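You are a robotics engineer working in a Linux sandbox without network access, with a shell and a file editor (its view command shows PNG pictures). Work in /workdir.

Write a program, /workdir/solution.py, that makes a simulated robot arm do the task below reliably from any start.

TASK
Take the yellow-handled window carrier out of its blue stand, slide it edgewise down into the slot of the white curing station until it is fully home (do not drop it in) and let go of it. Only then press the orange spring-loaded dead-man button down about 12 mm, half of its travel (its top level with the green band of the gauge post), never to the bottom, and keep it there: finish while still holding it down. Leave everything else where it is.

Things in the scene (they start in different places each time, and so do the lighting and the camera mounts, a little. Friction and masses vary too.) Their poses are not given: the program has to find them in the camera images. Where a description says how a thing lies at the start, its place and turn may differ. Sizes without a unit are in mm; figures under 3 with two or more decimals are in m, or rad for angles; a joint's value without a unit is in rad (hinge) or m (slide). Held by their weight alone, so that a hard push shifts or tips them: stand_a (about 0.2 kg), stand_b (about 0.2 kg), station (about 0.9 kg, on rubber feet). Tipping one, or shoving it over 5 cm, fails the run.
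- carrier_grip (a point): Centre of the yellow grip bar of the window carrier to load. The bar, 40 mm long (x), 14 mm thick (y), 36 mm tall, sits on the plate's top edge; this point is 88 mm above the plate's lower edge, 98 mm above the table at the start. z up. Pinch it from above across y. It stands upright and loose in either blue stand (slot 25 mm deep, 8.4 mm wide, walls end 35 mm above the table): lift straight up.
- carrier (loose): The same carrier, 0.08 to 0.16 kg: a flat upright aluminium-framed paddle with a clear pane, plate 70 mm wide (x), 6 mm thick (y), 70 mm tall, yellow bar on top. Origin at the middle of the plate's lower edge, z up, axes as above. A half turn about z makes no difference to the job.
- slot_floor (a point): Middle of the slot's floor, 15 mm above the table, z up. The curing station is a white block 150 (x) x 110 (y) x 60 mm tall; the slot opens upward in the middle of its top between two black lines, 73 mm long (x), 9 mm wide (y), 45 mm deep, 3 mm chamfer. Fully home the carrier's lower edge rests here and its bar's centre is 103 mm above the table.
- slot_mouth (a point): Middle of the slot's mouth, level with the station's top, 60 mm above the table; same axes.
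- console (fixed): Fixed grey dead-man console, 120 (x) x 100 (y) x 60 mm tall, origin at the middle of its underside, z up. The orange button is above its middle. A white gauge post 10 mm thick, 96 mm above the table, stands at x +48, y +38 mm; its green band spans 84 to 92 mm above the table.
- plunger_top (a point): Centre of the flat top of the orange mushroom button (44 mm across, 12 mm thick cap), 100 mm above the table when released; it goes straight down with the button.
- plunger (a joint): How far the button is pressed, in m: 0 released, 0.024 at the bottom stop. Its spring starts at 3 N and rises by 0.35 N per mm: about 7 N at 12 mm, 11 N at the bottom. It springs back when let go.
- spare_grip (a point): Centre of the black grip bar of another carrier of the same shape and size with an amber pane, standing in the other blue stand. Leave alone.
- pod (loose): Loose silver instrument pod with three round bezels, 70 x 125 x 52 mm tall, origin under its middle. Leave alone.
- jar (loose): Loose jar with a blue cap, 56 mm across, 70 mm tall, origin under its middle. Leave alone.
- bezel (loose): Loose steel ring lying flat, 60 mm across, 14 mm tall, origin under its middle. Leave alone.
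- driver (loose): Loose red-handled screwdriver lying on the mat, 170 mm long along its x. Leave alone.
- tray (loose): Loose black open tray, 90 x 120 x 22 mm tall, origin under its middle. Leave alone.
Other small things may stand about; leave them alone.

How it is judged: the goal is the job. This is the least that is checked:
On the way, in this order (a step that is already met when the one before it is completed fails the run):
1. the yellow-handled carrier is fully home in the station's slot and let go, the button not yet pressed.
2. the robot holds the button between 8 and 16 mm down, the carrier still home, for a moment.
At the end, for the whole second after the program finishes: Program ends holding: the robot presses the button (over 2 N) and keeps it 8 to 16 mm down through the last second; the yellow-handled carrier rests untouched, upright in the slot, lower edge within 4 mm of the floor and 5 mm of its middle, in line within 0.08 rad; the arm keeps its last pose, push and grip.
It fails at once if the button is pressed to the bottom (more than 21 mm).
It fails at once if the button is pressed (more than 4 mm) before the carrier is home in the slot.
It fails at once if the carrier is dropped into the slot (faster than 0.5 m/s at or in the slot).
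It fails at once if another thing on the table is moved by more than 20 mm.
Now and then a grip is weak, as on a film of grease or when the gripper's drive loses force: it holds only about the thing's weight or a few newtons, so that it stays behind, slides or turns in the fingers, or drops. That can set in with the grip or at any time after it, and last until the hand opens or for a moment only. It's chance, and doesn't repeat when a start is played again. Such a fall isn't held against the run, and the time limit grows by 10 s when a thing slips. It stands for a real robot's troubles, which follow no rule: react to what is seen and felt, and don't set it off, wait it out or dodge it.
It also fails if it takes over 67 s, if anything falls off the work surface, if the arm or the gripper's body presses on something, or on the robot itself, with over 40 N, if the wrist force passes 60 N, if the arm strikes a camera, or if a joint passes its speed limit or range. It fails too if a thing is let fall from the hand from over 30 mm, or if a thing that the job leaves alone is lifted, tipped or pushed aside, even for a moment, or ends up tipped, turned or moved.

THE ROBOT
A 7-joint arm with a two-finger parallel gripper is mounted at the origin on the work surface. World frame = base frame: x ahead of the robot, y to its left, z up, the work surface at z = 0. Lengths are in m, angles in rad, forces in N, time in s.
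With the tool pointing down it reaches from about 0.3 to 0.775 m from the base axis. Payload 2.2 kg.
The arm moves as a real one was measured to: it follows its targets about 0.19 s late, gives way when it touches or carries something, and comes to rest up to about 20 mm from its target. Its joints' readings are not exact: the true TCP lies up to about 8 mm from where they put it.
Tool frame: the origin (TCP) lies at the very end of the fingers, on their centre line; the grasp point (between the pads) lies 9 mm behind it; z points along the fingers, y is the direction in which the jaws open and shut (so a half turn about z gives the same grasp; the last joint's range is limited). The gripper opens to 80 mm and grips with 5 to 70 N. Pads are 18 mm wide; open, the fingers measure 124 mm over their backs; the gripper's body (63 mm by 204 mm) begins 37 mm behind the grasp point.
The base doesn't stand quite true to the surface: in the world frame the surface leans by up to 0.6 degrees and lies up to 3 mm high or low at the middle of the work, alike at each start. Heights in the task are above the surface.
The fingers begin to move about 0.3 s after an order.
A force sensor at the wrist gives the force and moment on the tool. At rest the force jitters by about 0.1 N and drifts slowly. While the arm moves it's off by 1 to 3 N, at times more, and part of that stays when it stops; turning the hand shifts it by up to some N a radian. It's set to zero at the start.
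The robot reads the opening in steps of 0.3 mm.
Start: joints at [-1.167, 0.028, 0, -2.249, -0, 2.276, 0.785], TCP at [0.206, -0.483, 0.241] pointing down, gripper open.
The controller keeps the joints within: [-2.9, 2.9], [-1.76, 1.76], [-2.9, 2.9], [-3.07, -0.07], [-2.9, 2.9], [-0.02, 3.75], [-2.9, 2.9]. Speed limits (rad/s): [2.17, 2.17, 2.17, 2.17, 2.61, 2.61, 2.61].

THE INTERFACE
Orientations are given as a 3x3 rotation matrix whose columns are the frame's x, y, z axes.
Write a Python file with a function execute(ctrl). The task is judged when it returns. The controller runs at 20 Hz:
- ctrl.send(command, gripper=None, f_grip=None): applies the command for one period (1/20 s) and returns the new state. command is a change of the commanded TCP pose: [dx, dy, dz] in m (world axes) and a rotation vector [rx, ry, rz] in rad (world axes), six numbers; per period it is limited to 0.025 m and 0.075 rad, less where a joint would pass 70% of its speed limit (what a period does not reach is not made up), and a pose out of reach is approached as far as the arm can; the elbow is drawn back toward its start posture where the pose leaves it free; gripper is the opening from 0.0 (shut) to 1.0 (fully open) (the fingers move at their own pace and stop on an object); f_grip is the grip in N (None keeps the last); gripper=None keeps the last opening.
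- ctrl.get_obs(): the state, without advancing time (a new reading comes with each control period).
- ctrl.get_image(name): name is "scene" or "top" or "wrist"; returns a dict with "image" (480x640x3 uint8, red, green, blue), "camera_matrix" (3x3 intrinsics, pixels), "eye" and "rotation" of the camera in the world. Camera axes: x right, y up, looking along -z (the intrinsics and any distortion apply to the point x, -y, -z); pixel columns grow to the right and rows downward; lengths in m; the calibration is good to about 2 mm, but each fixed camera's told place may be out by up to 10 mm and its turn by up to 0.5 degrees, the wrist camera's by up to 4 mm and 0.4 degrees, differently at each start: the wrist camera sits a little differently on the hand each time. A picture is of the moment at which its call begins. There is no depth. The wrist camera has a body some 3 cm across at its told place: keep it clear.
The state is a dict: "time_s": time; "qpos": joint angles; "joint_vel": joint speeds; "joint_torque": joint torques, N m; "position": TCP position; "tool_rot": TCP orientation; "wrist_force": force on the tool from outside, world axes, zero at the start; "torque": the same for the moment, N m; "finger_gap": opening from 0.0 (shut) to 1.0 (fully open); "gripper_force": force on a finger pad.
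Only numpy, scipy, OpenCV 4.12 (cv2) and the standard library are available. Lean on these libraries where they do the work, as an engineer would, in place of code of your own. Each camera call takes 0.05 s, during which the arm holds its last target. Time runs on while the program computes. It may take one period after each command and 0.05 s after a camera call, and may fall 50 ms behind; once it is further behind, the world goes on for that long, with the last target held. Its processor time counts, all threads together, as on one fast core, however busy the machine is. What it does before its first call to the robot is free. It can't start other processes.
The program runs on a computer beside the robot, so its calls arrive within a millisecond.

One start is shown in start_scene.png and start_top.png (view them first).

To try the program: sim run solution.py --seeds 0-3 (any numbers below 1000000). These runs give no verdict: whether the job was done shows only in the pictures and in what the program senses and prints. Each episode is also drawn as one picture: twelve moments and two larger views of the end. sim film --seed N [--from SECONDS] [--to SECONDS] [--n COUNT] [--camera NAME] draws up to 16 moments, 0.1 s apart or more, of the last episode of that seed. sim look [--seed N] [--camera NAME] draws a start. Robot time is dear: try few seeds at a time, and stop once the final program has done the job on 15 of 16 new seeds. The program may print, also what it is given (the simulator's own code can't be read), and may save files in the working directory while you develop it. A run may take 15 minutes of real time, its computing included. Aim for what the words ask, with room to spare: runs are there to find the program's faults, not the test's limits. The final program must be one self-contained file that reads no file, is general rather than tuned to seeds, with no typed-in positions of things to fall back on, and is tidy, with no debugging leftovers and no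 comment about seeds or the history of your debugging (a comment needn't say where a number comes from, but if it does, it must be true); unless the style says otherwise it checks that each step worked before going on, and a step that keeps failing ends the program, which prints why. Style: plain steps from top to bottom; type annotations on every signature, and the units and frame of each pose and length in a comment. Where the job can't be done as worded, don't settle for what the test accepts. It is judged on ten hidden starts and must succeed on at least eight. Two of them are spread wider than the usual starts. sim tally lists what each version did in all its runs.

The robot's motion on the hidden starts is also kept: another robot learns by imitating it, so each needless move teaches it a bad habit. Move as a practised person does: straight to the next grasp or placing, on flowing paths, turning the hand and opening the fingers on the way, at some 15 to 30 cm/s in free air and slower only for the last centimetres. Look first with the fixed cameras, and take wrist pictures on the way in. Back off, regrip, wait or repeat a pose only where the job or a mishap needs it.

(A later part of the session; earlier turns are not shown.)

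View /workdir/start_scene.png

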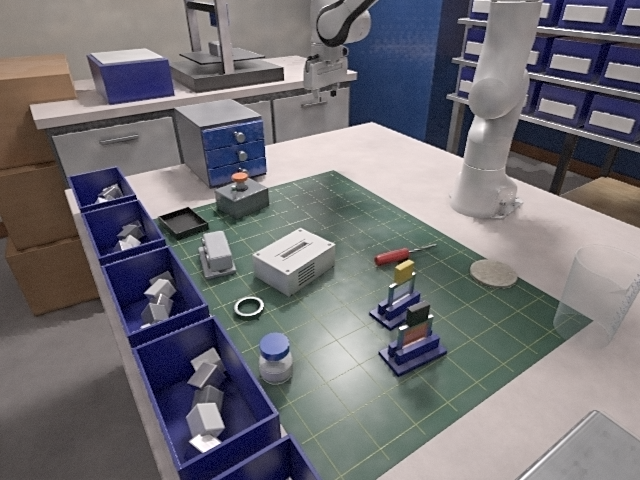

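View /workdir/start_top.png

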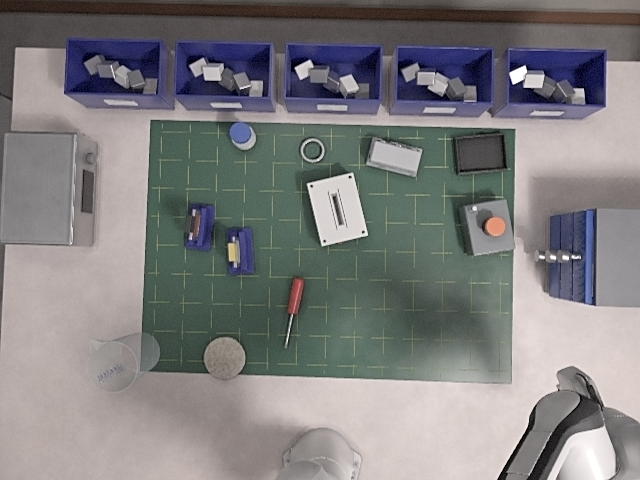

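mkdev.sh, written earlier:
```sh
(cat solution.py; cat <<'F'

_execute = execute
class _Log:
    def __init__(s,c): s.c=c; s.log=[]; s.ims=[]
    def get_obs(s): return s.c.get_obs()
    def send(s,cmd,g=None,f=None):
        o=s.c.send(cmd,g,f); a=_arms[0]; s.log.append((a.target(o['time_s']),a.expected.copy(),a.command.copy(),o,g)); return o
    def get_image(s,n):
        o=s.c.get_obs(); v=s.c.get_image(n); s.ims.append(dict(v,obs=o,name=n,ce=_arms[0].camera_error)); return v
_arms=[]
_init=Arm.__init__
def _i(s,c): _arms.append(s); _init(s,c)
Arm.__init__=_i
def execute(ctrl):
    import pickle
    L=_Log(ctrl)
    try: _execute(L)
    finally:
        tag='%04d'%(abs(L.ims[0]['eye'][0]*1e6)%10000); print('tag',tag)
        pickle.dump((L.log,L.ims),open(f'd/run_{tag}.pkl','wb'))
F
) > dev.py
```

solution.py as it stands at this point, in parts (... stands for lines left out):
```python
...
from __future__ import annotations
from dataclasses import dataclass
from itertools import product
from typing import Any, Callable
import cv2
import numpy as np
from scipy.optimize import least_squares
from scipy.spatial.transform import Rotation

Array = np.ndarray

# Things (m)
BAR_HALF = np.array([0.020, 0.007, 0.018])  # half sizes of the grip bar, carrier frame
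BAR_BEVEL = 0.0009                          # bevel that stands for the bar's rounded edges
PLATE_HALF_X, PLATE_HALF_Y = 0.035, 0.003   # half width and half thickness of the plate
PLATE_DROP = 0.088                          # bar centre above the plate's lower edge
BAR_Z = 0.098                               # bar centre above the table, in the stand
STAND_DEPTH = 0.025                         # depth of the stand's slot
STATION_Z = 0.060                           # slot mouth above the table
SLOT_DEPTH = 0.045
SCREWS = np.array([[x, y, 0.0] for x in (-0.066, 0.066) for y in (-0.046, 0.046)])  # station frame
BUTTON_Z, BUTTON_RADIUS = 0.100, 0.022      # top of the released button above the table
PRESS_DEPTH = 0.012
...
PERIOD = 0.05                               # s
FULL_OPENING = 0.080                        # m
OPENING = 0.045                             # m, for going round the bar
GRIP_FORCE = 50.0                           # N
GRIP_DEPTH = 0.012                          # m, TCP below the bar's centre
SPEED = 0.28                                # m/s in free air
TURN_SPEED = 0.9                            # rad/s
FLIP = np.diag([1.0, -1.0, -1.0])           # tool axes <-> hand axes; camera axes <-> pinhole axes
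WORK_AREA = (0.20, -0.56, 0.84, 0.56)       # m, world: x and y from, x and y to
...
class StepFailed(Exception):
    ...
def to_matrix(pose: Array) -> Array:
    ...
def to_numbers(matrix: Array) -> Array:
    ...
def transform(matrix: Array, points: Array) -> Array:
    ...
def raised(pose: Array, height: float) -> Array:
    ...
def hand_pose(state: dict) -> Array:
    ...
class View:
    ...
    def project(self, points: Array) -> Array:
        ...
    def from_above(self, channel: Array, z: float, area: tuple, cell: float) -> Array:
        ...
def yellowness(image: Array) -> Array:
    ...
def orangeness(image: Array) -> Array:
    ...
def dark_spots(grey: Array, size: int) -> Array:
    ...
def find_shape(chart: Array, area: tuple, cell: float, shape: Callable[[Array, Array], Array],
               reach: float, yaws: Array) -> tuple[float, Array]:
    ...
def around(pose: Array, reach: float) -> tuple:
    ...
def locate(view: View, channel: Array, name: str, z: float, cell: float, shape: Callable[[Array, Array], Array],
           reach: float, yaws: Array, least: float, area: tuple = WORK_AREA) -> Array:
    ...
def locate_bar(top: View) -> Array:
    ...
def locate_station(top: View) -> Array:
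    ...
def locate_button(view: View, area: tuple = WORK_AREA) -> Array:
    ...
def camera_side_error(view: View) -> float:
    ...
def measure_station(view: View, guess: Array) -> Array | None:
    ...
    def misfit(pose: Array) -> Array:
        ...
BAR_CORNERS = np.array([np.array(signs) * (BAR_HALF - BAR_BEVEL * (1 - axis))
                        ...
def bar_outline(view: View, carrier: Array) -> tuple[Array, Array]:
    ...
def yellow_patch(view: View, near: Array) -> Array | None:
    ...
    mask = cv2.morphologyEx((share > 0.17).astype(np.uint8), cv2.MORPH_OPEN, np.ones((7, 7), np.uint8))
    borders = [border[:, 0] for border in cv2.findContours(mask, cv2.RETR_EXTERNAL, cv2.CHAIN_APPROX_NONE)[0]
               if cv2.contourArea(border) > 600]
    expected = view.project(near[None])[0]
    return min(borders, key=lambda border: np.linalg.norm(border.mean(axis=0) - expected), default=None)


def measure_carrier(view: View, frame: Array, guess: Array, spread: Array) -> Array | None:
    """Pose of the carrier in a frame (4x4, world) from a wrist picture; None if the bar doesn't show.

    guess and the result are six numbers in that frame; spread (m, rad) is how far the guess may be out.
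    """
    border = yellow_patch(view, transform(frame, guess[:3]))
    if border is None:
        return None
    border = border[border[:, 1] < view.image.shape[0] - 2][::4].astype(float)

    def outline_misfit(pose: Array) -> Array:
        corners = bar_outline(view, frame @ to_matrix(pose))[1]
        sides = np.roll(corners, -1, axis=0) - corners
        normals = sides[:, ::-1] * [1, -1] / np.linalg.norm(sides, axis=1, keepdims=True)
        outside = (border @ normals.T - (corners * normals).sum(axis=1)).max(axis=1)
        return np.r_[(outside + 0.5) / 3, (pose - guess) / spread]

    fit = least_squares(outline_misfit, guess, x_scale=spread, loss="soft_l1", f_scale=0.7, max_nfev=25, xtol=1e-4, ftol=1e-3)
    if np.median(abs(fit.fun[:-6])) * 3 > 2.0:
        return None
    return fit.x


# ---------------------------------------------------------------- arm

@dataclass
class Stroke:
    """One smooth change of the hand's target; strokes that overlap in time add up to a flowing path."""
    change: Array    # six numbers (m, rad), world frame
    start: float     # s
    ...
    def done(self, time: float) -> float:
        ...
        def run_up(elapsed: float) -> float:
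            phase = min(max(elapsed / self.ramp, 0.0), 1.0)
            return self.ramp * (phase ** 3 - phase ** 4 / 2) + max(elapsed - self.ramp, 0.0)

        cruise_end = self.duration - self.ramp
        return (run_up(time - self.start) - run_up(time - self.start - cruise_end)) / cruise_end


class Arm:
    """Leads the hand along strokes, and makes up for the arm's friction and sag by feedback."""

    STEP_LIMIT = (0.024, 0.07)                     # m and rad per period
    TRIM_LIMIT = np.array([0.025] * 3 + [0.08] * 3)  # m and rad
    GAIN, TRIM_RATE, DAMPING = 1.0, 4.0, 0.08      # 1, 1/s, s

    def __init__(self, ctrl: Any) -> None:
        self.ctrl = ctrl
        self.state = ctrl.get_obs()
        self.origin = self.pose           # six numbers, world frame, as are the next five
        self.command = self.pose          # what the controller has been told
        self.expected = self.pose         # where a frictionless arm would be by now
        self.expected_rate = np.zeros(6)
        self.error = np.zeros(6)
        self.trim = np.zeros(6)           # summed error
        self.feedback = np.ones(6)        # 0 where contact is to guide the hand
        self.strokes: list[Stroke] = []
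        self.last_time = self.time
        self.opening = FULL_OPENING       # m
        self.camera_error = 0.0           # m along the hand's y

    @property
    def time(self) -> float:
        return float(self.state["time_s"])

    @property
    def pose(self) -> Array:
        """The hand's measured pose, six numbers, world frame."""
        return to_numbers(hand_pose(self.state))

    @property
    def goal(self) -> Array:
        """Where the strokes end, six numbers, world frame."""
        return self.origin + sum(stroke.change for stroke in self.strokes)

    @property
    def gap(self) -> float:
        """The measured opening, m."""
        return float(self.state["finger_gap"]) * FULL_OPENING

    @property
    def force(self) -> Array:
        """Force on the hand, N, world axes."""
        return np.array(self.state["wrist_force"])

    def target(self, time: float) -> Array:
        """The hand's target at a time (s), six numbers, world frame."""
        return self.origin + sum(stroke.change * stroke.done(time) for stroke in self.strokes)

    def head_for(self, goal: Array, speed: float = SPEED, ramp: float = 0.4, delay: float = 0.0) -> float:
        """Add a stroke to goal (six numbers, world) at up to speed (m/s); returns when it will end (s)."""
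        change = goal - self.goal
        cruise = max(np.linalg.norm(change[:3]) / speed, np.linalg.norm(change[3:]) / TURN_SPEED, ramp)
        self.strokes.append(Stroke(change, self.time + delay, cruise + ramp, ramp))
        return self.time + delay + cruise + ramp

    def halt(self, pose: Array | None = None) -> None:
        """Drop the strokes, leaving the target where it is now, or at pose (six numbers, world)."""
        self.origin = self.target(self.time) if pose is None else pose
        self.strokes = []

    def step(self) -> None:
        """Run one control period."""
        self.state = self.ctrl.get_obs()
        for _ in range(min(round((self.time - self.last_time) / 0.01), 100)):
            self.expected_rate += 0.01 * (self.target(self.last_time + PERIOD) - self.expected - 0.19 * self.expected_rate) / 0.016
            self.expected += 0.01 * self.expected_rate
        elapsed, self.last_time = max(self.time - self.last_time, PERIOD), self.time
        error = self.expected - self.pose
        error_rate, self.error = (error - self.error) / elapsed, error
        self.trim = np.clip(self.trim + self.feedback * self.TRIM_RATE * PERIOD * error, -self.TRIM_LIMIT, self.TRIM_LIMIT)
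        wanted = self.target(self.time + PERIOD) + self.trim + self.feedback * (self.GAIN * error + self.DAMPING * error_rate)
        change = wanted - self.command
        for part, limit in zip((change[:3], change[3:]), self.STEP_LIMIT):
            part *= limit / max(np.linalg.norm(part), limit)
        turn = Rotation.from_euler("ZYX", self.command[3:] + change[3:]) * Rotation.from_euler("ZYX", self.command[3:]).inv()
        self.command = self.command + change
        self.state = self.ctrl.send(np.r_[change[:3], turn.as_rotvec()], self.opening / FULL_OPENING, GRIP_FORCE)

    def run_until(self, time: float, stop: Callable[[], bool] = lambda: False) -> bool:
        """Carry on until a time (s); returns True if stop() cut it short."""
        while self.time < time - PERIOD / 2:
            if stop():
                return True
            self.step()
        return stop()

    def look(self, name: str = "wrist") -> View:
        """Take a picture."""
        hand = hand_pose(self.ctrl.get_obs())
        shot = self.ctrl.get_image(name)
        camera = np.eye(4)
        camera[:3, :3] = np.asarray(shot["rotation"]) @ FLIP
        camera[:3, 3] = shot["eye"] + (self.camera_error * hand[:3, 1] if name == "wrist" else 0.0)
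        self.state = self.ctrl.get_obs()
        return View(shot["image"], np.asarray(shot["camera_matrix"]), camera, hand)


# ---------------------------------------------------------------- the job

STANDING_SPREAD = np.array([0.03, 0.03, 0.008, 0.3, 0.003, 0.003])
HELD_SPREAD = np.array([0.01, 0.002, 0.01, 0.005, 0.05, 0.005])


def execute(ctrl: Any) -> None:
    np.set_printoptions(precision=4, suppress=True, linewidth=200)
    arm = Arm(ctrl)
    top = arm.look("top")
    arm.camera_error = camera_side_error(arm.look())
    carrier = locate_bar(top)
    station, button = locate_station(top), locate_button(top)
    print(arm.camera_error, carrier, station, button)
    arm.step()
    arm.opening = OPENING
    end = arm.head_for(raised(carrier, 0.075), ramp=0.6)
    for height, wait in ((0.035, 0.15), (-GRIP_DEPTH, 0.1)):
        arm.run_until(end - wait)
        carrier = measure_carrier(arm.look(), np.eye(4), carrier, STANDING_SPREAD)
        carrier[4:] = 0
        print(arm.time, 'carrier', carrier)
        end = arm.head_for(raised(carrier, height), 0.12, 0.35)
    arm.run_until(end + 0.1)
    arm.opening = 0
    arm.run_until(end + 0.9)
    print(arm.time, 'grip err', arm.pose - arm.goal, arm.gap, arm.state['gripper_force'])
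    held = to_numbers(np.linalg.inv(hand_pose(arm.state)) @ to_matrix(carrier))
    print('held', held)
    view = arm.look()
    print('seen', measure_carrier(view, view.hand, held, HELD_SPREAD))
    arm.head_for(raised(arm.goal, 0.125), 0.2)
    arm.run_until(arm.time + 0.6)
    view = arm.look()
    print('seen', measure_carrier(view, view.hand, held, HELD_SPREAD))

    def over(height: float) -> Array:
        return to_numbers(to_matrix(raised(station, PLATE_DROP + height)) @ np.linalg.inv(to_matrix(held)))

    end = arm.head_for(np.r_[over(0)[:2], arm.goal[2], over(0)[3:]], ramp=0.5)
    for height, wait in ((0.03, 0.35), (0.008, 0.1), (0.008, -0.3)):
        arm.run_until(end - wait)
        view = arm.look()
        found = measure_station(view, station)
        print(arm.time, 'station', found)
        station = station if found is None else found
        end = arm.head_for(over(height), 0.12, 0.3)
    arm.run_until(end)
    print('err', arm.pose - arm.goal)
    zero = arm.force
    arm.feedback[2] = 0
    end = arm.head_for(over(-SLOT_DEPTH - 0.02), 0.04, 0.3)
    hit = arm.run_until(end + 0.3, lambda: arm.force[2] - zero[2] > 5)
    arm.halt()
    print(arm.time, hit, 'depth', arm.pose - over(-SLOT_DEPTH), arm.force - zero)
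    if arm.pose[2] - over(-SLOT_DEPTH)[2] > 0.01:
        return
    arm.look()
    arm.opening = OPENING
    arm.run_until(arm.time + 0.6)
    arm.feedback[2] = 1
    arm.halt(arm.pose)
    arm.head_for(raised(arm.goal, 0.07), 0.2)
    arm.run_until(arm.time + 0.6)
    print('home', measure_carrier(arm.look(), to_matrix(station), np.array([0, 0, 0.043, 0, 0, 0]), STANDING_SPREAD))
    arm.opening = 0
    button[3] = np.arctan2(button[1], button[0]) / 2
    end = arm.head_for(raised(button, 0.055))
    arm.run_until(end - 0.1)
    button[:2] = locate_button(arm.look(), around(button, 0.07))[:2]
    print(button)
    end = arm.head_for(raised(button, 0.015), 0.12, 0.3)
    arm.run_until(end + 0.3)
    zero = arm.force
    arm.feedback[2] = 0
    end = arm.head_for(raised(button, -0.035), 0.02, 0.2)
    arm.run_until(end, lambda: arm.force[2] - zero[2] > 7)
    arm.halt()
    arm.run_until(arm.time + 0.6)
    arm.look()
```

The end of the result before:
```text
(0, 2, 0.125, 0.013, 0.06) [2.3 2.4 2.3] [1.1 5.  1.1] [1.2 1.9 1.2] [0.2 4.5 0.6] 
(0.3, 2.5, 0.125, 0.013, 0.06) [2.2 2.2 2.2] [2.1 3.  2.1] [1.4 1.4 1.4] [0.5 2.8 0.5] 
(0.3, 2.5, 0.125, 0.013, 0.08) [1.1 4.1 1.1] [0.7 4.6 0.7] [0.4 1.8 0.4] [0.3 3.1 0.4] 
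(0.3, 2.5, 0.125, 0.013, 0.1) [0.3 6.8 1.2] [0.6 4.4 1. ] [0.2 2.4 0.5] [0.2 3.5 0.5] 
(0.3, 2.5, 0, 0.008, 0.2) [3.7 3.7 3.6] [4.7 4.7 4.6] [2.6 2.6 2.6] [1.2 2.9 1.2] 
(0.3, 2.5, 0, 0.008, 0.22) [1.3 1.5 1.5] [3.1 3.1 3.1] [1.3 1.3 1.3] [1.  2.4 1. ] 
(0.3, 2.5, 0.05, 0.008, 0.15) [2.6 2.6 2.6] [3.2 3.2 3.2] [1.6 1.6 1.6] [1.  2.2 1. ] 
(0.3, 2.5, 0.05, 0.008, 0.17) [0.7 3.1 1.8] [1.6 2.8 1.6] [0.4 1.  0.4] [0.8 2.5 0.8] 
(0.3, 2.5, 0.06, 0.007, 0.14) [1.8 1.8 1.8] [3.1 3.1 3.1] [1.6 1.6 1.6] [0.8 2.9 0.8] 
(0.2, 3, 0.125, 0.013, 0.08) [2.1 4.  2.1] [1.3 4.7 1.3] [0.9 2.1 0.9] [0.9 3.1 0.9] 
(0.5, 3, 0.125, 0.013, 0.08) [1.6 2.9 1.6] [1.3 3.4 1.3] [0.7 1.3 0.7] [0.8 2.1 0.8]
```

```bash
cd /workdir; cat > util.py <<'E'
import pickle,glob,numpy as np,cv2,time
import solution as S
from solution import *
np.set_printoptions(precision=1,suppress=True,linewidth=200)
def mk(v):
    h=hand_pose(v['obs']); c=np.eye(4); c[:3,:3]=v['rotation']@FLIP; c[:3,3]=v['eye']+(v.get('ce',0)*h[:3,1] if v.get('name')=='wrist' else 0)
    return View(v['image'],v['camera_matrix'],c,h)
E
cat > ov.py <<'E'
from util import *
out=[]
for tag,g in (('5275',[0.55,0.1186,0.1008,-0.2912,0,0]),('2923',[0.5759,0.2415,0.1011,0.3496,0,0])):
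    log,ims=pickle.load(open(f'd/run_{tag}.pkl','rb'))
    row=[]
    for k in (3,4,5,7,10):
        v=mk(ims[k])
        if k in(3,): fr=np.eye(4); p=measure_carrier(v,fr,np.array(g),STANDING_SPREAD)
        elif k==10: fr=v.hand; p=measure_carrier(v,fr,np.array([0,0,-.04,0,0,0]),STANDING_SPREAD)
        else: fr=v.hand; p=measure_carrier(v,fr,np.array([0,0,.017,0,0,0]),HELD_SPREAD)
        M=fr@to_matrix(p)
        im=cv2.resize(v.image[:,:,::-1],None,fx=3,fy=3,interpolation=cv2.INTER_CUBIC); f=lambda x:((x+.5)*3-.5).round().astype(np.int32)
        for q in f(yellow_patch(v,M[:3,3]))[::3]: im[q[1],q[0]]=(255,0,0)
        cv2.polylines(im,[f(bar_outline(v,M)[1])],True,(0,0,255))
        for z in(-.018,-.088): cv2.polylines(im,[f(v.project(transform(M,np.array([[.035,-.003,z],[.035,.003,z]]))))],False,(0,0,255))
        row.append(im[450:,810:1170])
    out.append(np.hstack(row))
cv2.imwrite('m.png',np.vstack(out))
E
python3 ov.py
```

View /workdir/m.png

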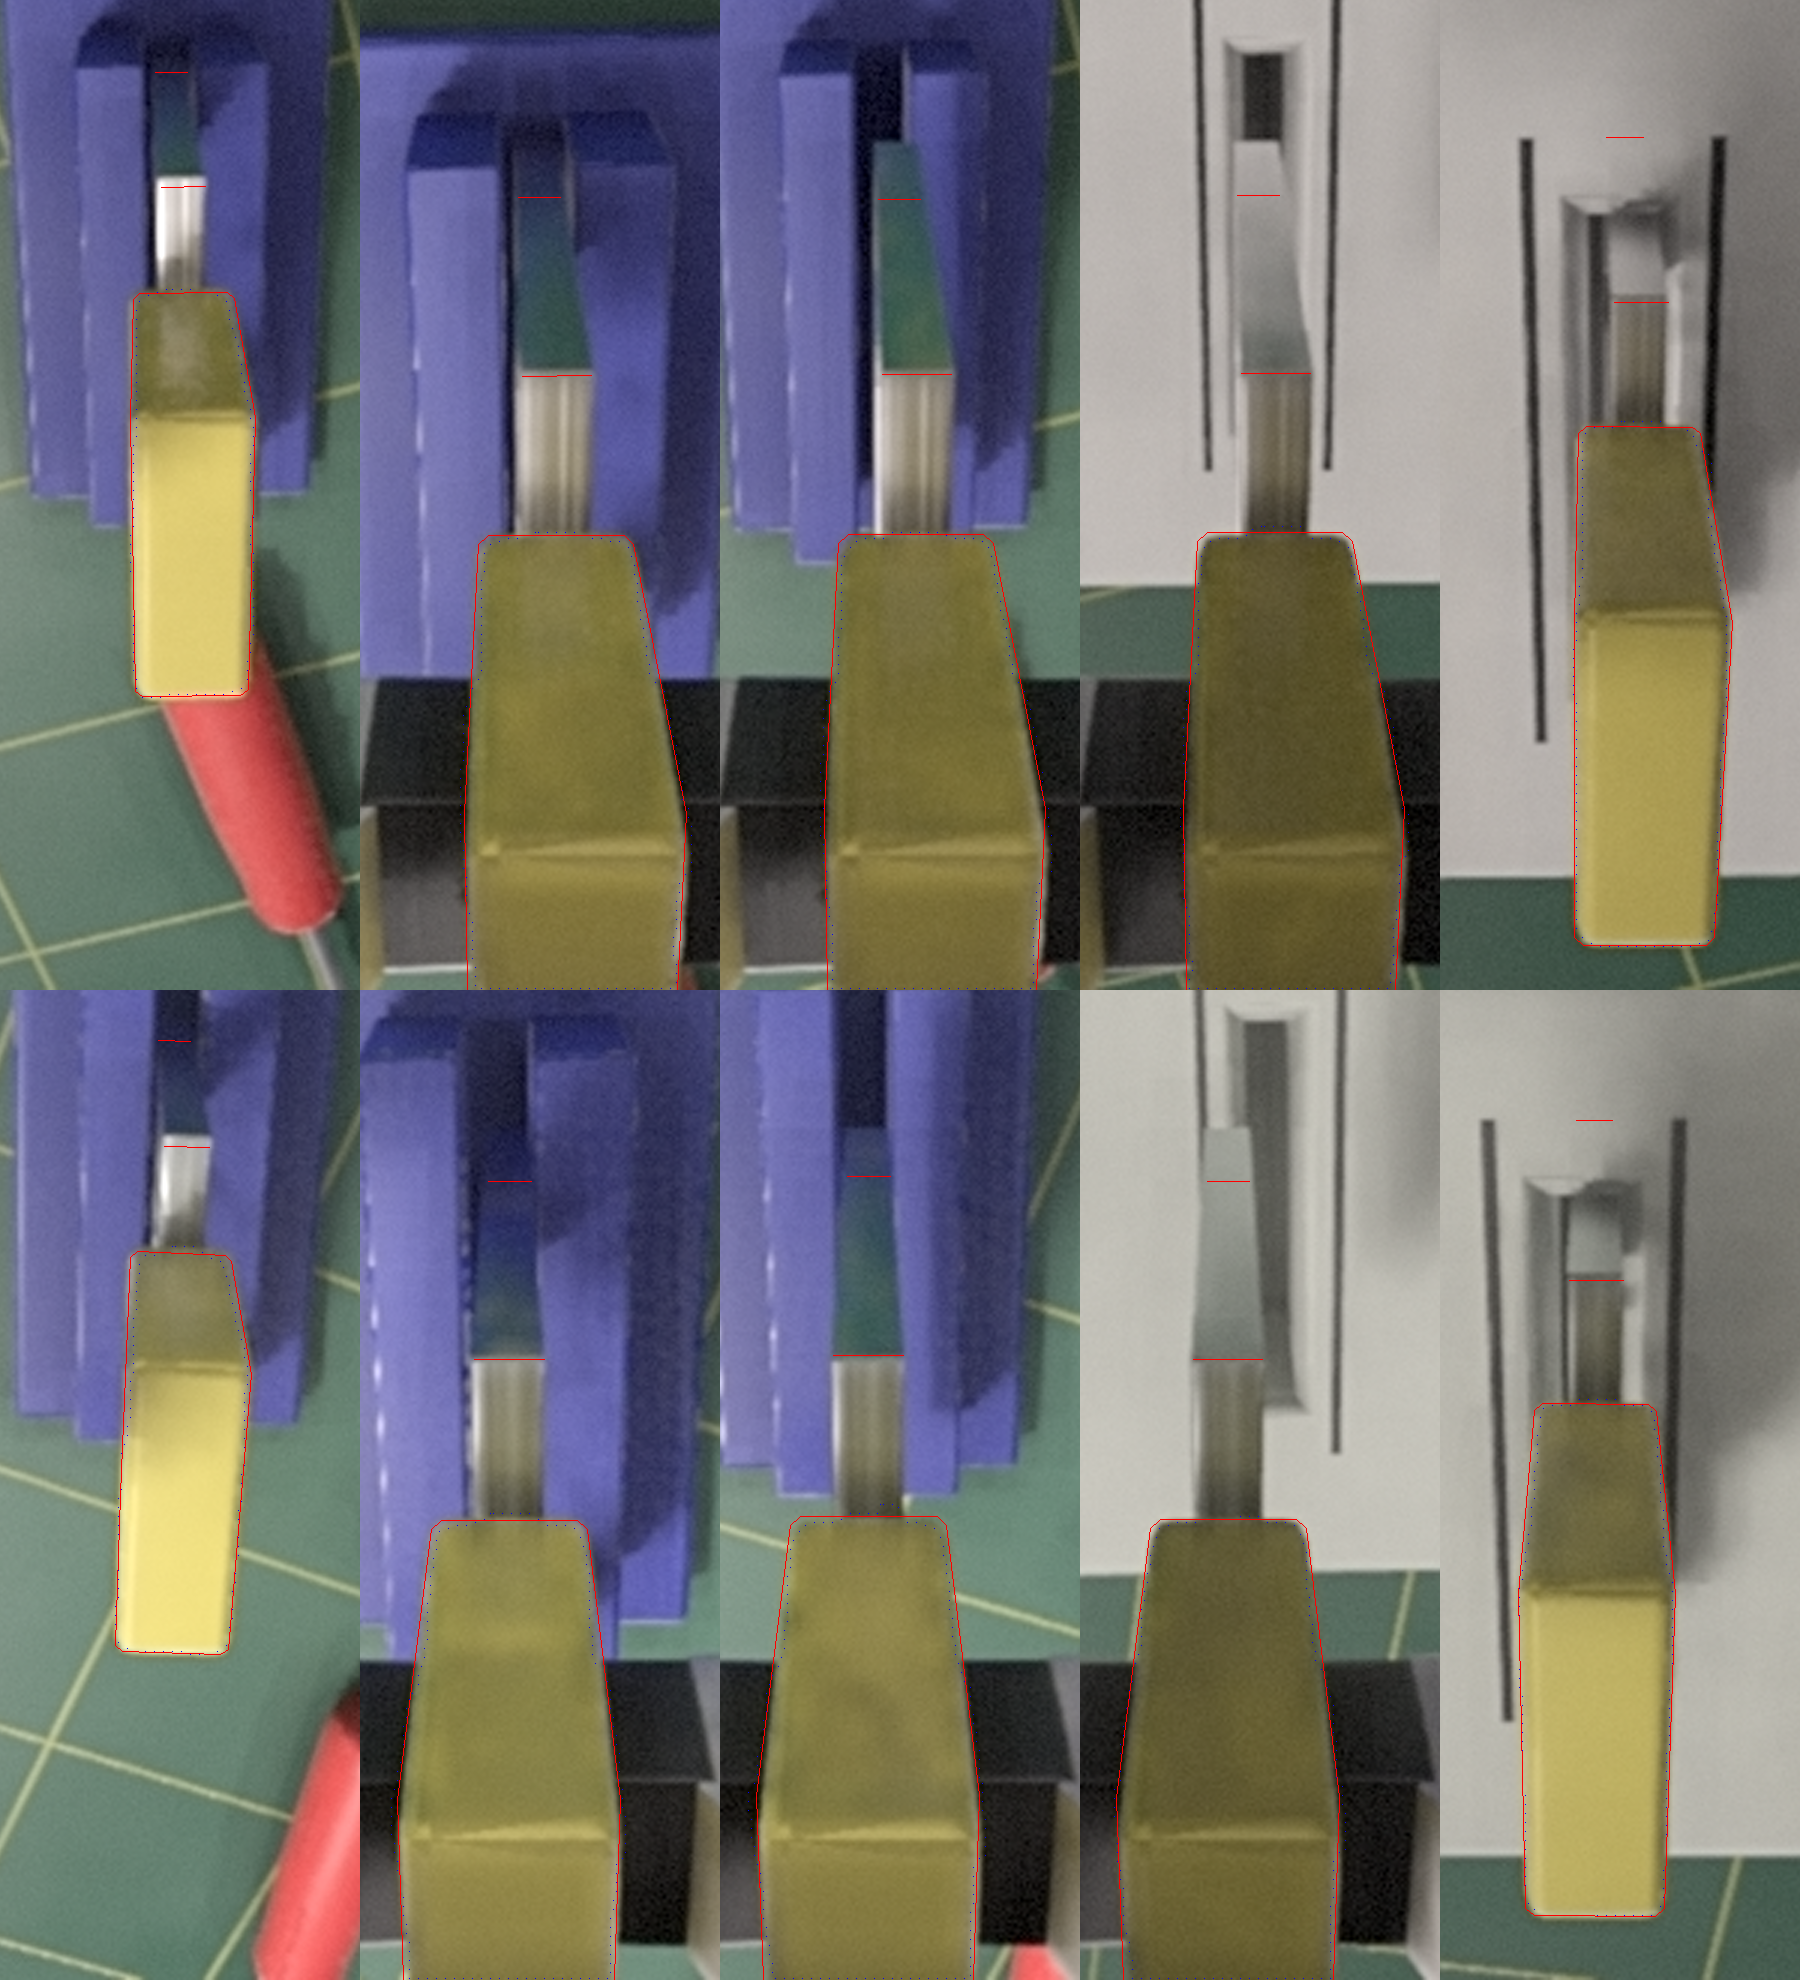

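```bash
cd /workdir; python3 - <<'E'
s=open('solution.py').read()
a=s.index('def measure_carrier'); b=s.index('# ---------------------------------------------------------------- arm')
s=s[:a]+'''def carrier_edges(view: View, carrier: Array) -> tuple[Array, Array]:
    """Points (m, carrier frame) on the edges that show for a carrier pose (4x4, world), and their directions."""
    corners = BAR_CORNERS[bar_outline(view, carrier)[0]]
    edges = [(start, end, int(np.linalg.norm(end - start) / 0.0015))
             for start, end in zip(corners, np.roll(corners, -1, axis=0)) if np.linalg.norm(end - start) > 0.005]
    left = np.array([PLATE_HALF_X, PLATE_HALF_Y, -BAR_HALF[2]])  # the plate's shoulder on the camera's side
    right, inward = left * [1, -1, 1], np.array([BAR_HALF[0] - PLATE_HALF_X, 0, 0])
    edges += [(left, right, 10), (left, left + inward, 4), (right, right + inward, 4)]
    points = np.vstack([start + np.outer(np.linspace(0.2, 0.8, count), end - start) for start, end, count in edges])
    directions = np.vstack([np.tile(end - start, (count, 1)) for start, end, count in edges])
    return points, directions


def snap_to_edges(colours: Array, pixels: Array, normals: Array, reach: float) -> tuple[Array, Array]:
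    """How far (pixels) along each normal the strongest edge within reach lies, and how strong it is."""
    offsets = np.arange(-reach - 0.5, reach + 0.51, 0.25)
    lines = (pixels[:, None] + offsets[:, None] * normals[:, None]).astype(np.float32)
    profiles = cv2.remap(colours, lines, None, cv2.INTER_CUBIC, borderMode=cv2.BORDER_REPLICATE)
    slopes = np.linalg.norm(profiles[:, 4:] - profiles[:, :-4], axis=2)
    best = (slopes * np.exp(-0.5 * (offsets[2:-2] / reach) ** 2)).argmax(axis=1)
    return offsets[2:-2][best], slopes[np.arange(len(best)), best]


def measure_carrier(view: View, frame: Array, guess: Array, spread: Array) -> Array | None:
    """Pose of the carrier in a frame (4x4, world) from a wrist picture; None if the bar doesn't show.

    guess and the result are six numbers in that frame; spread (m, rad) is how far the guess may be out.
    The bar's outline is first laid on the yellow patch, then the edges are drawn onto the picture's.
    """
    border = yellow_patch(view, transform(frame, guess[:3]))
    if border is None:
        return None
    border = border[border[:, 1] < view.image.shape[0] - 2][::4].astype(float)

    def solve(misfit: Callable[[Array], Array], start: Array) -> tuple[Array, float]:
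        fit = least_squares(lambda pose: np.r_[misfit(pose), (pose - guess) / spread], start, x_scale=spread,
                            loss="soft_l1", f_scale=0.5, max_nfev=15, ftol=3e-3)
        return fit.x, float(np.median(abs(fit.fun[:-6])))

    def outline_misfit(pose: Array) -> Array:
        corners = bar_outline(view, frame @ to_matrix(pose))[1]
        sides = np.roll(corners, -1, axis=0) - corners
        normals = sides[:, ::-1] * [1, -1] / np.linalg.norm(sides, axis=1, keepdims=True)
        return ((border @ normals.T - (corners * normals).sum(axis=1)).max(axis=1) + 0.5) / 8

    pose, misfit = solve(outline_misfit, guess)
    if misfit * 8 > 2.5:
        return None
    colours = cv2.cvtColor(view.image, cv2.COLOR_RGB2YCrCb).astype(np.float32)
    for reach in (4.0, 2.0):
        carrier = frame @ to_matrix(pose)
        points, directions = carrier_edges(view, carrier)
        pixels = view.project(transform(carrier, points))
        along = view.project(transform(carrier, points + 0.1 * directions)) - pixels
        normals = along[:, ::-1] * [1, -1] / np.linalg.norm(along, axis=1, keepdims=True)
        offsets, strengths = snap_to_edges(colours, pixels, normals, reach)
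        weights = np.minimum(strengths / 15, 1.0) * (pixels[:, 1] < view.image.shape[0] - 4)
        seen = pixels + offsets[:, None] * normals
        pose, _ = solve(lambda pose: weights * ((view.project(transform(frame @ to_matrix(pose), points)) - seen)
                                                * normals).sum(axis=1), pose)
    return pose


'''+s[b:]
open('solution.py','w').write(s)
E
cat > cal.py <<'E'
from util import *
for bev in (.0006,.001,.0014):
  S.BAR_CORNERS=np.array([np.array(signs) * (BAR_HALF - bev * (1 - axis)) for signs in product((-1, 1), repeat=3) for axis in np.eye(3)])
  print('bevel',bev)
  for tag,g,st in (('5275',[0.55,0.1186,0.1008,-0.2912,0,0],[0.5389,-0.0989,0.0657,-0.2796,-0.0079,-0.0037]),('2923',[0.5759,0.2415,0.1011,0.3496,0,0],[0.6117,-0.0144,0.0657,0.1547,-0.0071,-0.0092])):
    log,ims=pickle.load(open(f'd/run_{tag}.pkl','rb'))
    for k in (2,3):
        p=measure_carrier(mk(ims[k]),np.eye(4),np.array(g),STANDING_SPREAD); print(' pre',to_numbers(np.linalg.inv(mk(ims[4]).hand)@to_matrix(p))*1000)
    for k in (4,5,6,7,9):
        v=mk(ims[k]); t=time.process_time(); print(' held',measure_carrier(v,v.hand,np.array([0,0,.017,0,0,0]),HELD_SPREAD*[1,1,1,1,4,1])*1000,round(time.process_time()-t,3))
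    print(' home',measure_carrier(mk(ims[10]),to_matrix(np.array(st)),np.array([0,0,.043,0,0,0]),STANDING_SPREAD)*1000)
E
python3 cal.py
```

```text
bevel 0.0006
 pre [ 0.8 -1.3 15.7 -1.8  0.5  0.3]
 pre [ 0.6 -0.9 16.4 15.3  1.1  3.5]
 held [-0.9 -0.1 16.4  2.8 23.6  9.6] 0.029
 held [-0.8 -0.  16.8  1.8 42.2 13.7] 0.03
 held [-0.7 -0.  16.7  2.4 29.8 12. ] 0.031
 held [-1.6 -0.2 16.4  2.9  7.9  1.5] 0.032
 held [-1.3 -0.2 16.1  3.2 45.7  0.4] 0.031
 home [ 0.2  0.2 41.7  2.2  0.2 -0.8]
 pre [ 1.2  0.2 16.7  7.7  0.6 -1.9]
 pre [ 0.6  0.6 16.3  7.2  0.9 -2.2]
 held [-0.5  0.1 16.8  3.8 34.9  4.8] 0.025
 held [-0.4  0.1 16.6  2.6 40.1  4.8] 0.033
 held [-0.4  0.1 16.7  3.3 47.6  0.7] 0.033
 held [-1.   0.1 16.2  1.2 42.8  1.7] 0.032
 held [-1.   0.  16.1  4.5 51.5 -2.8] 0.028
 home [ 0.5 -0.8 41.4 -8.4 -0.1 -2.6]
bevel 0.001
 pre [ 1.1 -1.3 16.5 -1.9  0.4  0.5]
 pre [ 0.9 -0.9 17.1 14.2  1.1  3.2]
 held [-0.6 -0.1 16.9  4.1 20.3  8.2] 0.028
 held [-0.5 -0.1 17.1  2.3 22.7 11.4] 0.028
 held [-0.4 -0.  17.   2.4 24.9 13.2] 0.028
 held [-0.9 -0.1 16.9  1.8  9.4  1. ] 0.03
 held [-1.1 -0.2 16.3  4.2 31.8  0.8] 0.025
 home [ 0.4  0.2 42.2 -0.7  0.2  0.3]
 pre [ 1.3  0.2 17.2  6.9  0.6 -1.7]
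 pre [ 0.8  0.6 17.   6.   1.  -2. ]
 held [-0.2  0.1 16.9  6.7 26.8  4.1] 0.034
 held [-0.2  0.1 16.8  2.1 33.1  4.8] 0.036
 held [-0.1  0.  17.   4.7 37.3  0.5] 0.031
 held [-0.7  0.1 16.5  2.3 29.7  3.4] 0.03
 held [-0.6  0.  16.5  4.5 45.1 -2.3] 0.029
 home [ 0.8 -0.7 42.  -9.7 -0.1 -2.8]
bevel 0.0014
 pre [ 1.4 -1.3 17.2 -2.6  0.3  0.6]
 pre [ 1.1 -0.9 17.8 15.4  1.   2.7]
 held [-0.4 -0.1 17.2  3.8 11.4 10.2] 0.032
 held [-0.2 -0.1 17.5  2.5 25.8 13.5] 0.024
 held [-0.2 -0.  17.3  4.  19.4 13.1] 0.026
 held [-0.5 -0.1 17.1  1.9  7.2  1.8] 0.024
 held [-0.8 -0.2 16.6  5.3 24.1  0.7] 0.023
 home [ 0.7  0.2 42.8  1.7  0.1 -0.9]
 pre [ 1.4  0.2 17.8  7.2  0.6 -2. ]
 pre [ 1.1  0.6 17.6  5.1  0.9 -2.1]
 held [ 0.1  0.1 17.2  3.8 13.8  4.4] 0.035
 held [-0.1  0.1 17.   2.2  3.5  4.3] 0.036
 held [ 0.   0.  17.1  4.2  6.8  0.4] 0.029
 held [-0.4  0.2 16.7  2.2  6.6  4.1] 0.033
 held [-0.2  0.  16.8  4.8 37.6 -1.8] 0.029
 home [ 1.2 -0.7 42.7 -9.7 -0.2 -2.4]
```

```bash
cd /workdir; python3 - <<'E'
s=open('solution.py').read()
s=s.replace("BAR_BEVEL = 0.0009 ","BAR_BEVEL = 0.0014 ")
a=s.index('class Arm:')
s=s[:a]+'''class Arm:
    """Leads the hand along strokes, and makes up for the arm's lag, friction and sag."""

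    STEP_LIMIT = (0.024, 0.07)                       # m and rad per period
    TRIM_LIMIT = np.array([0.03] * 3 + [0.08] * 3)   # m and rad
    DELAY, DAMPING, INERTIA = 0.075, 0.125, 0.013    # s, s, s^2: the arm as a delayed mass on a spring
    GAIN, TRIM_RATE = 0.4, 2.7                       # feedback on the error (1) and on its sum (1/s)

    def __init__(self, ctrl: Any) -> None:
        self.ctrl = ctrl
        self.state = ctrl.get_obs()
        self.origin = self.pose       # six numbers, world frame: where the strokes begin
        self.command = self.pose      # six numbers, world frame: what the controller has been told
        self.trim = np.zeros(6)       # m and rad: summed error
        self.feedback = np.ones(6)    # 0 on the axes where contact is to guide the hand
        self.strokes: list[Stroke] = []
        self.opening = FULL_OPENING   # m
        self.camera_error = 0.0       # m along the hand's y

    @property
    def time(self) -> float:
        """Time of the latest reading, s."""
        return float(self.state["time_s"])

    @property
    def pose(self) -> Array:
        """The hand's measured pose, six numbers, world frame."""
        return to_numbers(hand_pose(self.state))

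    @property
    def goal(self) -> Array:
        """Where the strokes end, six numbers, world frame."""
        return self.origin + sum(stroke.change for stroke in self.strokes)

    @property
    def gap(self) -> float:
        """The measured opening, m."""
        return float(self.state["finger_gap"]) * FULL_OPENING

    @property
    def push(self) -> float:
        """Upward force on the hand, N, the sensor's offset included."""
        return float(self.state["wrist_force"][2])

    def target(self, time: float) -> Array:
        """The hand's target at a time (s), six numbers, world frame."""
        return self.origin + sum(stroke.change * stroke.done(time) for stroke in self.strokes)

    def head_for(self, goal: Array, speed: float = SPEED, ramp: float = 0.45) -> float:
        """Add a stroke to goal (six numbers, world) at up to speed (m/s); returns when it will end (s)."""
        change = goal - self.goal
        cruise = max(np.linalg.norm(change[:3]) / speed, np.linalg.norm(change[3:]) / TURN_SPEED, ramp)
        self.strokes.append(Stroke(change, self.time + PERIOD, cruise + ramp, ramp))
        return self.time + PERIOD + cruise + ramp

    def halt(self) -> None:
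        """Drop the strokes and hold the hand where it is."""
        self.origin, self.strokes = self.pose, []

    def step(self) -> None:
        """Run one control period."""
        self.state = self.ctrl.get_obs()
        now, soon, later = (self.target(self.time + periods * PERIOD) for periods in range(3))
        lead = self.DAMPING * (later - now) / (2 * PERIOD) + self.INERTIA * (later - 2 * soon + now) / PERIOD ** 2
        error = self.feedback * (self.target(self.time - self.DELAY) - self.pose)
        self.trim = np.clip(self.trim + self.TRIM_RATE * PERIOD * error, -self.TRIM_LIMIT, self.TRIM_LIMIT)
        change = soon + lead + self.trim + self.GAIN * error - self.command
        for part, limit in zip((change[:3], change[3:]), self.STEP_LIMIT):
            part *= limit / max(np.linalg.norm(part), limit)
        before, self.command = self.command, self.command + change
        turn = Rotation.from_euler("ZYX", self.command[3:]) * Rotation.from_euler("ZYX", before[3:]).inv()
        self.state = self.ctrl.send(np.r_[change[:3], turn.as_rotvec()], self.opening / FULL_OPENING, GRIP_FORCE)

    def run_until(self, time: float, stop: Callable[[], bool] = lambda: False) -> bool:
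        """Carry on until a time (s); returns True if stop() cut it short."""
        while self.time < time - PERIOD / 2:
            if stop():
                return True
            self.step()
        return stop()

    def look(self, name: str = "wrist") -> View:
        """Take a picture."""
        hand = hand_pose(self.ctrl.get_obs())
        shot = self.ctrl.get_image(name)
        camera = np.eye(4)
        camera[:3, :3] = np.asarray(shot["rotation"]) @ FLIP
        camera[:3, 3] = shot["eye"] + (self.camera_error * hand[:3, 1] if name == "wrist" else 0.0)
        self.state = self.ctrl.get_obs()
        return View(shot["image"], np.asarray(shot["camera_matrix"]), camera, hand)


# ---------------------------------------------------------------- the job

STANDING_SPREAD = np.array([0.03, 0.03, 0.008, 0.3, 0.003, 0.003])
FRESH_GRIP_SPREAD = np.array([0.003, 0.002, 0.003, 0.003, 0.002, 0.003])
HELD_SPREAD = np.array([0.01, 0.002, 0.01, 0.003, 0.2, 0.003])


def execute(ctrl: Any) -> None:
    np.set_printoptions(precision=1, suppress=True, linewidth=200)
    arm = Arm(ctrl)
    top = arm.look("top")
    carrier, station = locate_bar(top), locate_station(top)
    arm.camera_error = camera_side_error(arm.look())
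    button = locate_button(top)
    arm.opening = OPENING
    end = arm.head_for(raised(carrier, 0.08), ramp=0.6)
    for height, wait in ((0.03, 0.3), (-GRIP_DEPTH, 0.35)):
        arm.run_until(end - wait)
        carrier = measure_carrier(arm.look(), np.eye(4), carrier, STANDING_SPREAD)
        carrier[4:] = 0
        end = arm.head_for(raised(carrier, height), 0.12)
    arm.run_until(end - 0.15)
    arm.opening = 0
    arm.run_until(end + 1.0, lambda: arm.gap < 0.015)
    print('%.2f' % arm.time, 'grip err', 1000 * (arm.pose - arm.goal), arm.gap, arm.state['gripper_force'])
    held = to_numbers(np.linalg.inv(hand_pose(arm.state)) @ to_matrix(carrier))
    view = arm.look()
    print('held', held * 1000)
    held = measure_carrier(view, view.hand, held * [1, 0, 1, 0, 1, 0], FRESH_GRIP_SPREAD)
    print('held', held * 1000)

    def see(view):
        p = measure_carrier(view, view.hand, held, HELD_SPREAD)
        print('%.2f' % arm.time, 'moved', None if p is None else (p - held) * 1000, '%.1f %.1f' % (arm.gap * 1000, arm.state['gripper_force']))
        return p

    end = arm.head_for(raised(arm.goal, 0.125), 0.2)
    arm.run_until(end - 0.55)
    see(arm.look())

    def over(height: float) -> Array:
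        return to_numbers(to_matrix(raised(station, PLATE_DROP + height) * [1, 1, 1, 1, 0, 1]) @ np.linalg.inv(to_matrix(held)))

    end = arm.head_for(np.r_[over(0)[:2], arm.goal[2], over(0)[3:]], ramp=0.5)
    for height, wait in ((0.03, 0.4), (0.006, 0.3)):
        arm.run_until(end - wait)
        view = arm.look()
        see(view)
        if arm.gap < 0.008:
            arm.halt(); arm.run_until(arm.time + 1); arm.look(); arm.look('top'); arm.look('scene')
            print('LOST'); return
        found = measure_station(view, station)
        print('station', None if found is None else found * 1000)
        station = station if found is None else found
        end = arm.head_for(over(height), 0.12)
    arm.run_until(end - 0.15)
    zero = arm.push
    end = arm.head_for(over(-SLOT_DEPTH + 0.008), 0.06, 0.35)
    touch = lambda: arm.push - zero > 4
    arm.run_until(end, lambda: touch() or arm.pose[2] < over(-0.001)[2])
    print('mouth err', 1000 * (arm.pose - over(0)))
    arm.feedback[[0, 1, 3, 4, 5]] = 0
    arm.run_until(end - 0.35, touch)
    hit = arm.run_until(arm.head_for(over(-SLOT_DEPTH - 0.007), 0.025, 0.35), touch)
    arm.halt()
    print('%.2f' % arm.time, hit, 'depth', 1000 * (arm.pose - over(-SLOT_DEPTH)), arm.state['wrist_force'])
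    see(arm.look())
    if arm.pose[2] - over(-SLOT_DEPTH)[2] > 0.01:
        print('STUCK'); return
    arm.feedback[:] = 1
    arm.opening = OPENING
    arm.run_until(arm.time + 0.8, lambda: arm.gap > 0.018)
    end = arm.head_for(raised(arm.goal, 0.06), 0.2)
    arm.run_until(end - 0.3)
    print('home', 1000 * measure_carrier(arm.look(), to_matrix(station), np.array([0, 0, 0.043, 0, 0, 0]), STANDING_SPREAD))
    arm.opening = 0
    button[2] += station[2] - STATION_Z
    button[3] = np.arctan2(button[1], button[0]) / 2
    end = arm.head_for(raised(button, 0.05), ramp=0.5)
    arm.run_until(end - 0.3)
    button[:2] = locate_button(arm.look(), around(button, 0.07))[:2]
    end = arm.head_for(raised(button, 0.012), 0.12)
    arm.run_until(end - 0.3)
    zero = arm.push
    arm.run_until(arm.head_for(raised(button, -0.012), 0.025, 0.3), lambda: arm.push - zero > 2)
    arm.halt()
    contact = arm.pose
    end = arm.head_for(raised(contact, -PRESS_DEPTH), 0.025, 0.3)
    arm.run_until(end + 2, lambda: arm.pose[2] - arm.goal[2] < 0.001)
    arm.run_until(arm.time + 0.3)
    print('contact', 1000 * (contact - button), 'depth %.1f' % (1000 * (contact[2] - arm.pose[2])), 'force %.1f %.1f' % (arm.push, zero))
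'''
open('solution.py','w').write(s)
E
sed -i "s/a.target(o\['time_s'\]),a.expected.copy()/a.target(o['time_s']),a.target(o['time_s']-a.DELAY)/" mkdev.sh; sh mkdev.sh; sim run dev.py --seeds 2-7
```

```text
seed 2: ran (10.91 s, 0.06 s of it while the program computed)
  peaks (forces smoothed over 0.04 s; joint_speed as a share of its limit): {'wrist_N': 8.88, 'joint_speed': 0.31}
  printed:
    5.51 grip err [ 0.5  0.3 -1.1 -4.4 -4.  -7.2] 0.014473540372670807 0.642080046236515
    held [-0.5 -0.4 13.1  4.4  4.   7.2]
    held [-1.3  0.2 14.8  0.3  3.9 18.3]
    6.16 moved [ -0.9  -0.1  -1.5  -0.7 -18.1  -4.3] 13.5 49.6
    7.66 moved [-0.7 -0.1 -1.4 -0.6  1.7 -3. ] 13.5 49.6
    station [ 447.8  -94.4   65.9 -242.   -14.5  -10.6]
    8.36 moved [-0.8 -0.1 -1.5 -1.   4.5 -5.6] 13.5 49.6
    station [ 447.4  -92.8   64.  -240.8  -12.6   -9.6]
    mouth err [ 1.8 -0.7  1.3  1.8 -7.7 -2.7]
    9.56 True depth [ 1.3 -0.1 46.3  1.8 -7.7 -2.7] [-0.2  0.3  7.1]
    9.61 moved [-1.2 -0.1 -2.  -1.2 -9.4 -3.7] 13.5 49.6
    STUCK
    tag 7914
seed 3: ran (17.9 s)
  peaks (forces smoothed over 0.04 s; joint_speed as a share of its limit): {'wrist_N': 7.75, 'joint_speed': 0.31}
  printed:
    5.30 grip err [ 1.2  0.4 -1.1 -2.4 -5.7 -6.7] 0.014473540372670807 0.0
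    held [-1.  -0.8 13.1  2.5  5.6  6.7]
    held [-2.6 -0.1 13.3  0.6  5.7 16.1]
    5.95 moved [-0.1  0.2 -0.2 -1.  14.1 -2.3] 13.5 49.8
    7.60 moved [-0.2  0.2 -0.4 -0.7  9.8 -9.5] 13.8 13.6
    station None
    8.30 moved [ -0.5   0.2  -0.6  -0.8 -23.1 -10.5] 13.8 13.6
    station [ 539.1 -159.8   65.5  -90.2   -7.1   -7.3]
    mouth err [-0.1  0.6 -3.8  3.4 -2.2  6.3]
    10.85 False depth [-0.   1.5 -3.5  4.8 -4.7  8.1] [-0.6  0.6  0.9]
    10.90 moved [ -1.1   0.2   3.7  -0.4 -36.5  -8.4] 13.8 13.6
    home [-1.7  0.8 41.6  3.3 -0.  -0.6]
    contact [-0.6  0.5 -2.9  2.5 -0.5  2.2] depth 11.4 force 6.7 0.2
    tag 0478
seed 4: ran (10.3 s)
  peaks (forces smoothed over 0.04 s; joint_speed as a share of its limit): {'wrist_N': 8.27, 'joint_speed': 0.3}
  printed:
    5.30 grip err [ 1.2  0.5 -0.8 -6.1 -4.  -8.6] 0.014473540372670807 0.06408330766134895
    held [-1.2 -0.5 12.8  6.1  4.   8.6]
    held [-2.9 -0.4 12.2  1.3  4.2  6.9]
    5.95 moved [-0.1  0.3 -0.6  0.6 87.   0.2] 13.5 49.6
    7.00 moved [-0.   0.4 -0.3 -0.2 87.   0.2] 13.5 49.6
    station None
    7.70 moved [-0.4  0.3 -0.7  0.3 54.9 -0. ] 13.5 49.6
    station [543.3   6.4  61.9 128.8 -10.6  -7.7]
    mouth err [ 0.8  0.6 -2.6 -1.3 -2.2  3.2]
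    8.95 True depth [ 0.3  0.8 42.4 -1.3 -2.2  3.2] [-0.7 -0.6  8.8]
    9.00 moved [-0.5  0.3 -0.7  0.4 41.6 -0.3] 13.5 49.6
    STUCK
    tag 4808
seed 5: stopped at 5.75 s: the program stopped with an error, or used up its computing time (5.75 s)
  peaks (forces smoothed over 0.04 s; joint_speed as a share of its limit): {'wrist_N': 1.31, 'joint_speed': 0.37}
  printed:
    Traceback (most recent call last):
      File "/workdir/dev.py", line 527, in execute
        try: _execute(L)
             ~~~~~~~~^^^
      File "/workdir/dev.py", line 449, in execute
        print('held', held * 1000)
                      ~~~~~^~~~~~
    TypeError: unsupported operand type(s) for *: 'NoneType' and 'int'
    5.70 grip err [-1.1 -0.2 -0.8 -0.3  0.8 -0.4] 0.014473540372670807 0.0
    held [ 1.1  0.1 12.8  0.3 -0.8  0.4]
    tag 4900
seed 6: ran (17.9 s)
  peaks (forces smoothed over 0.04 s; joint_speed as a share of its limit): {'wrist_N': 7.31, 'joint_speed': 0.3}
  printed:
    5.40 grip err [  0.4   1.1  -1.  -12.9   0.8  -2.3] 0.014473540372670807 0.0
    held [-0.8 -0.9 13.  12.9 -0.8  2.3]
    held [-1.8  0.3 12.1  3.6 -0.8  1.3]
    6.05 moved [-0.3 -0.1 -0.3  1.8 -3.2  1.9] 13.5 50.0
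    7.20 moved [-0.1 -0.1  0.4  0.6  3.7 -0.7] 13.5 50.0
    station None
    7.90 moved [ -0.5  -0.    0.    0.4 -18.   -0. ] 13.5 50.0
    station [487.7 -50.7  67.6  81.1  -8.9 -11.2]
    mouth err [ 0.8  0.6 -3.4 -0.3 -2.1  5.3]
    10.15 True depth [ 0.8  1.6 -1.   1.6 -0.4  1.2] [-3.8 -0.   4.8]
    10.20 moved [-0.5 -0.  -0.1  1.2 10.   1.1] 13.5 50.0
    home [ 0.   0.5 41.3 -2.8 -0.2 -0.7]
    contact [ 2.2 -1.4 -4.9 -0.3 -2.1  5.6] depth 11.3 force 7.1 -0.0
    tag 0326
seed 7: ran (18.6 s)
  peaks (forces smoothed over 0.04 s; joint_speed as a share of its limit): {'wrist_N': 7.14, 'joint_speed': 0.37}
  printed:
    5.75 grip err [ 1.5  1.4 -0.4  0.4  0.5 -0.6] 0.014473540372670807 0.0
    held [-1.4 -1.6 12.4 -0.4 -0.5  0.6]
    held [-3.2 -0.1 11.6 -0.7 -0.5 -1.4]
    6.40 moved [ 0.   0.2  0.   0.2 14.3 -0.4] 13.5 50.0
    8.00 moved [-0.   0.2  0.1 -0.1 14.   0.3] 13.5 50.0
    station None
    8.70 moved [ 0.   0.3  0.2 -0.2 17.8  0.4] 13.5 50.0
    station [ 557.1  -46.2   65.4 -165.    -7.4   -9.7]
    mouth err [-1.5  1.  -2.7 -1.6 -2.3  6.3]
    11.15 True depth [-0.2  0.7 -0.8  0.3 -2.7  4.7] [-1.4  1.2  2.9]
    11.20 moved [ 0.1  0.2  0.4  0.1 42.3  0.1] 13.5 50.0
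    home [ 0.2  0.3 42.3  0.6  0.1 -0.5]
    contact [ 1.4 -0.3 -2.2  0.2 -1.2  7.3] depth 11.2 force 6.7 -0.0
    tag 8630
seed 2 drawn, picture: /workdir/pics/film_22_2.png
seed 3 drawn, picture: /workdir/pics/film_22_3.png
seed 4 drawn, picture: /workdir/pics/film_22_4.png
seed 5 drawn, picture: /workdir/pics/film_22_5.png
seed 6 drawn, picture: /workdir/pics/film_22_6.png
seed 7 drawn, picture: /workdir/pics/film_22_7.png
6 run
```

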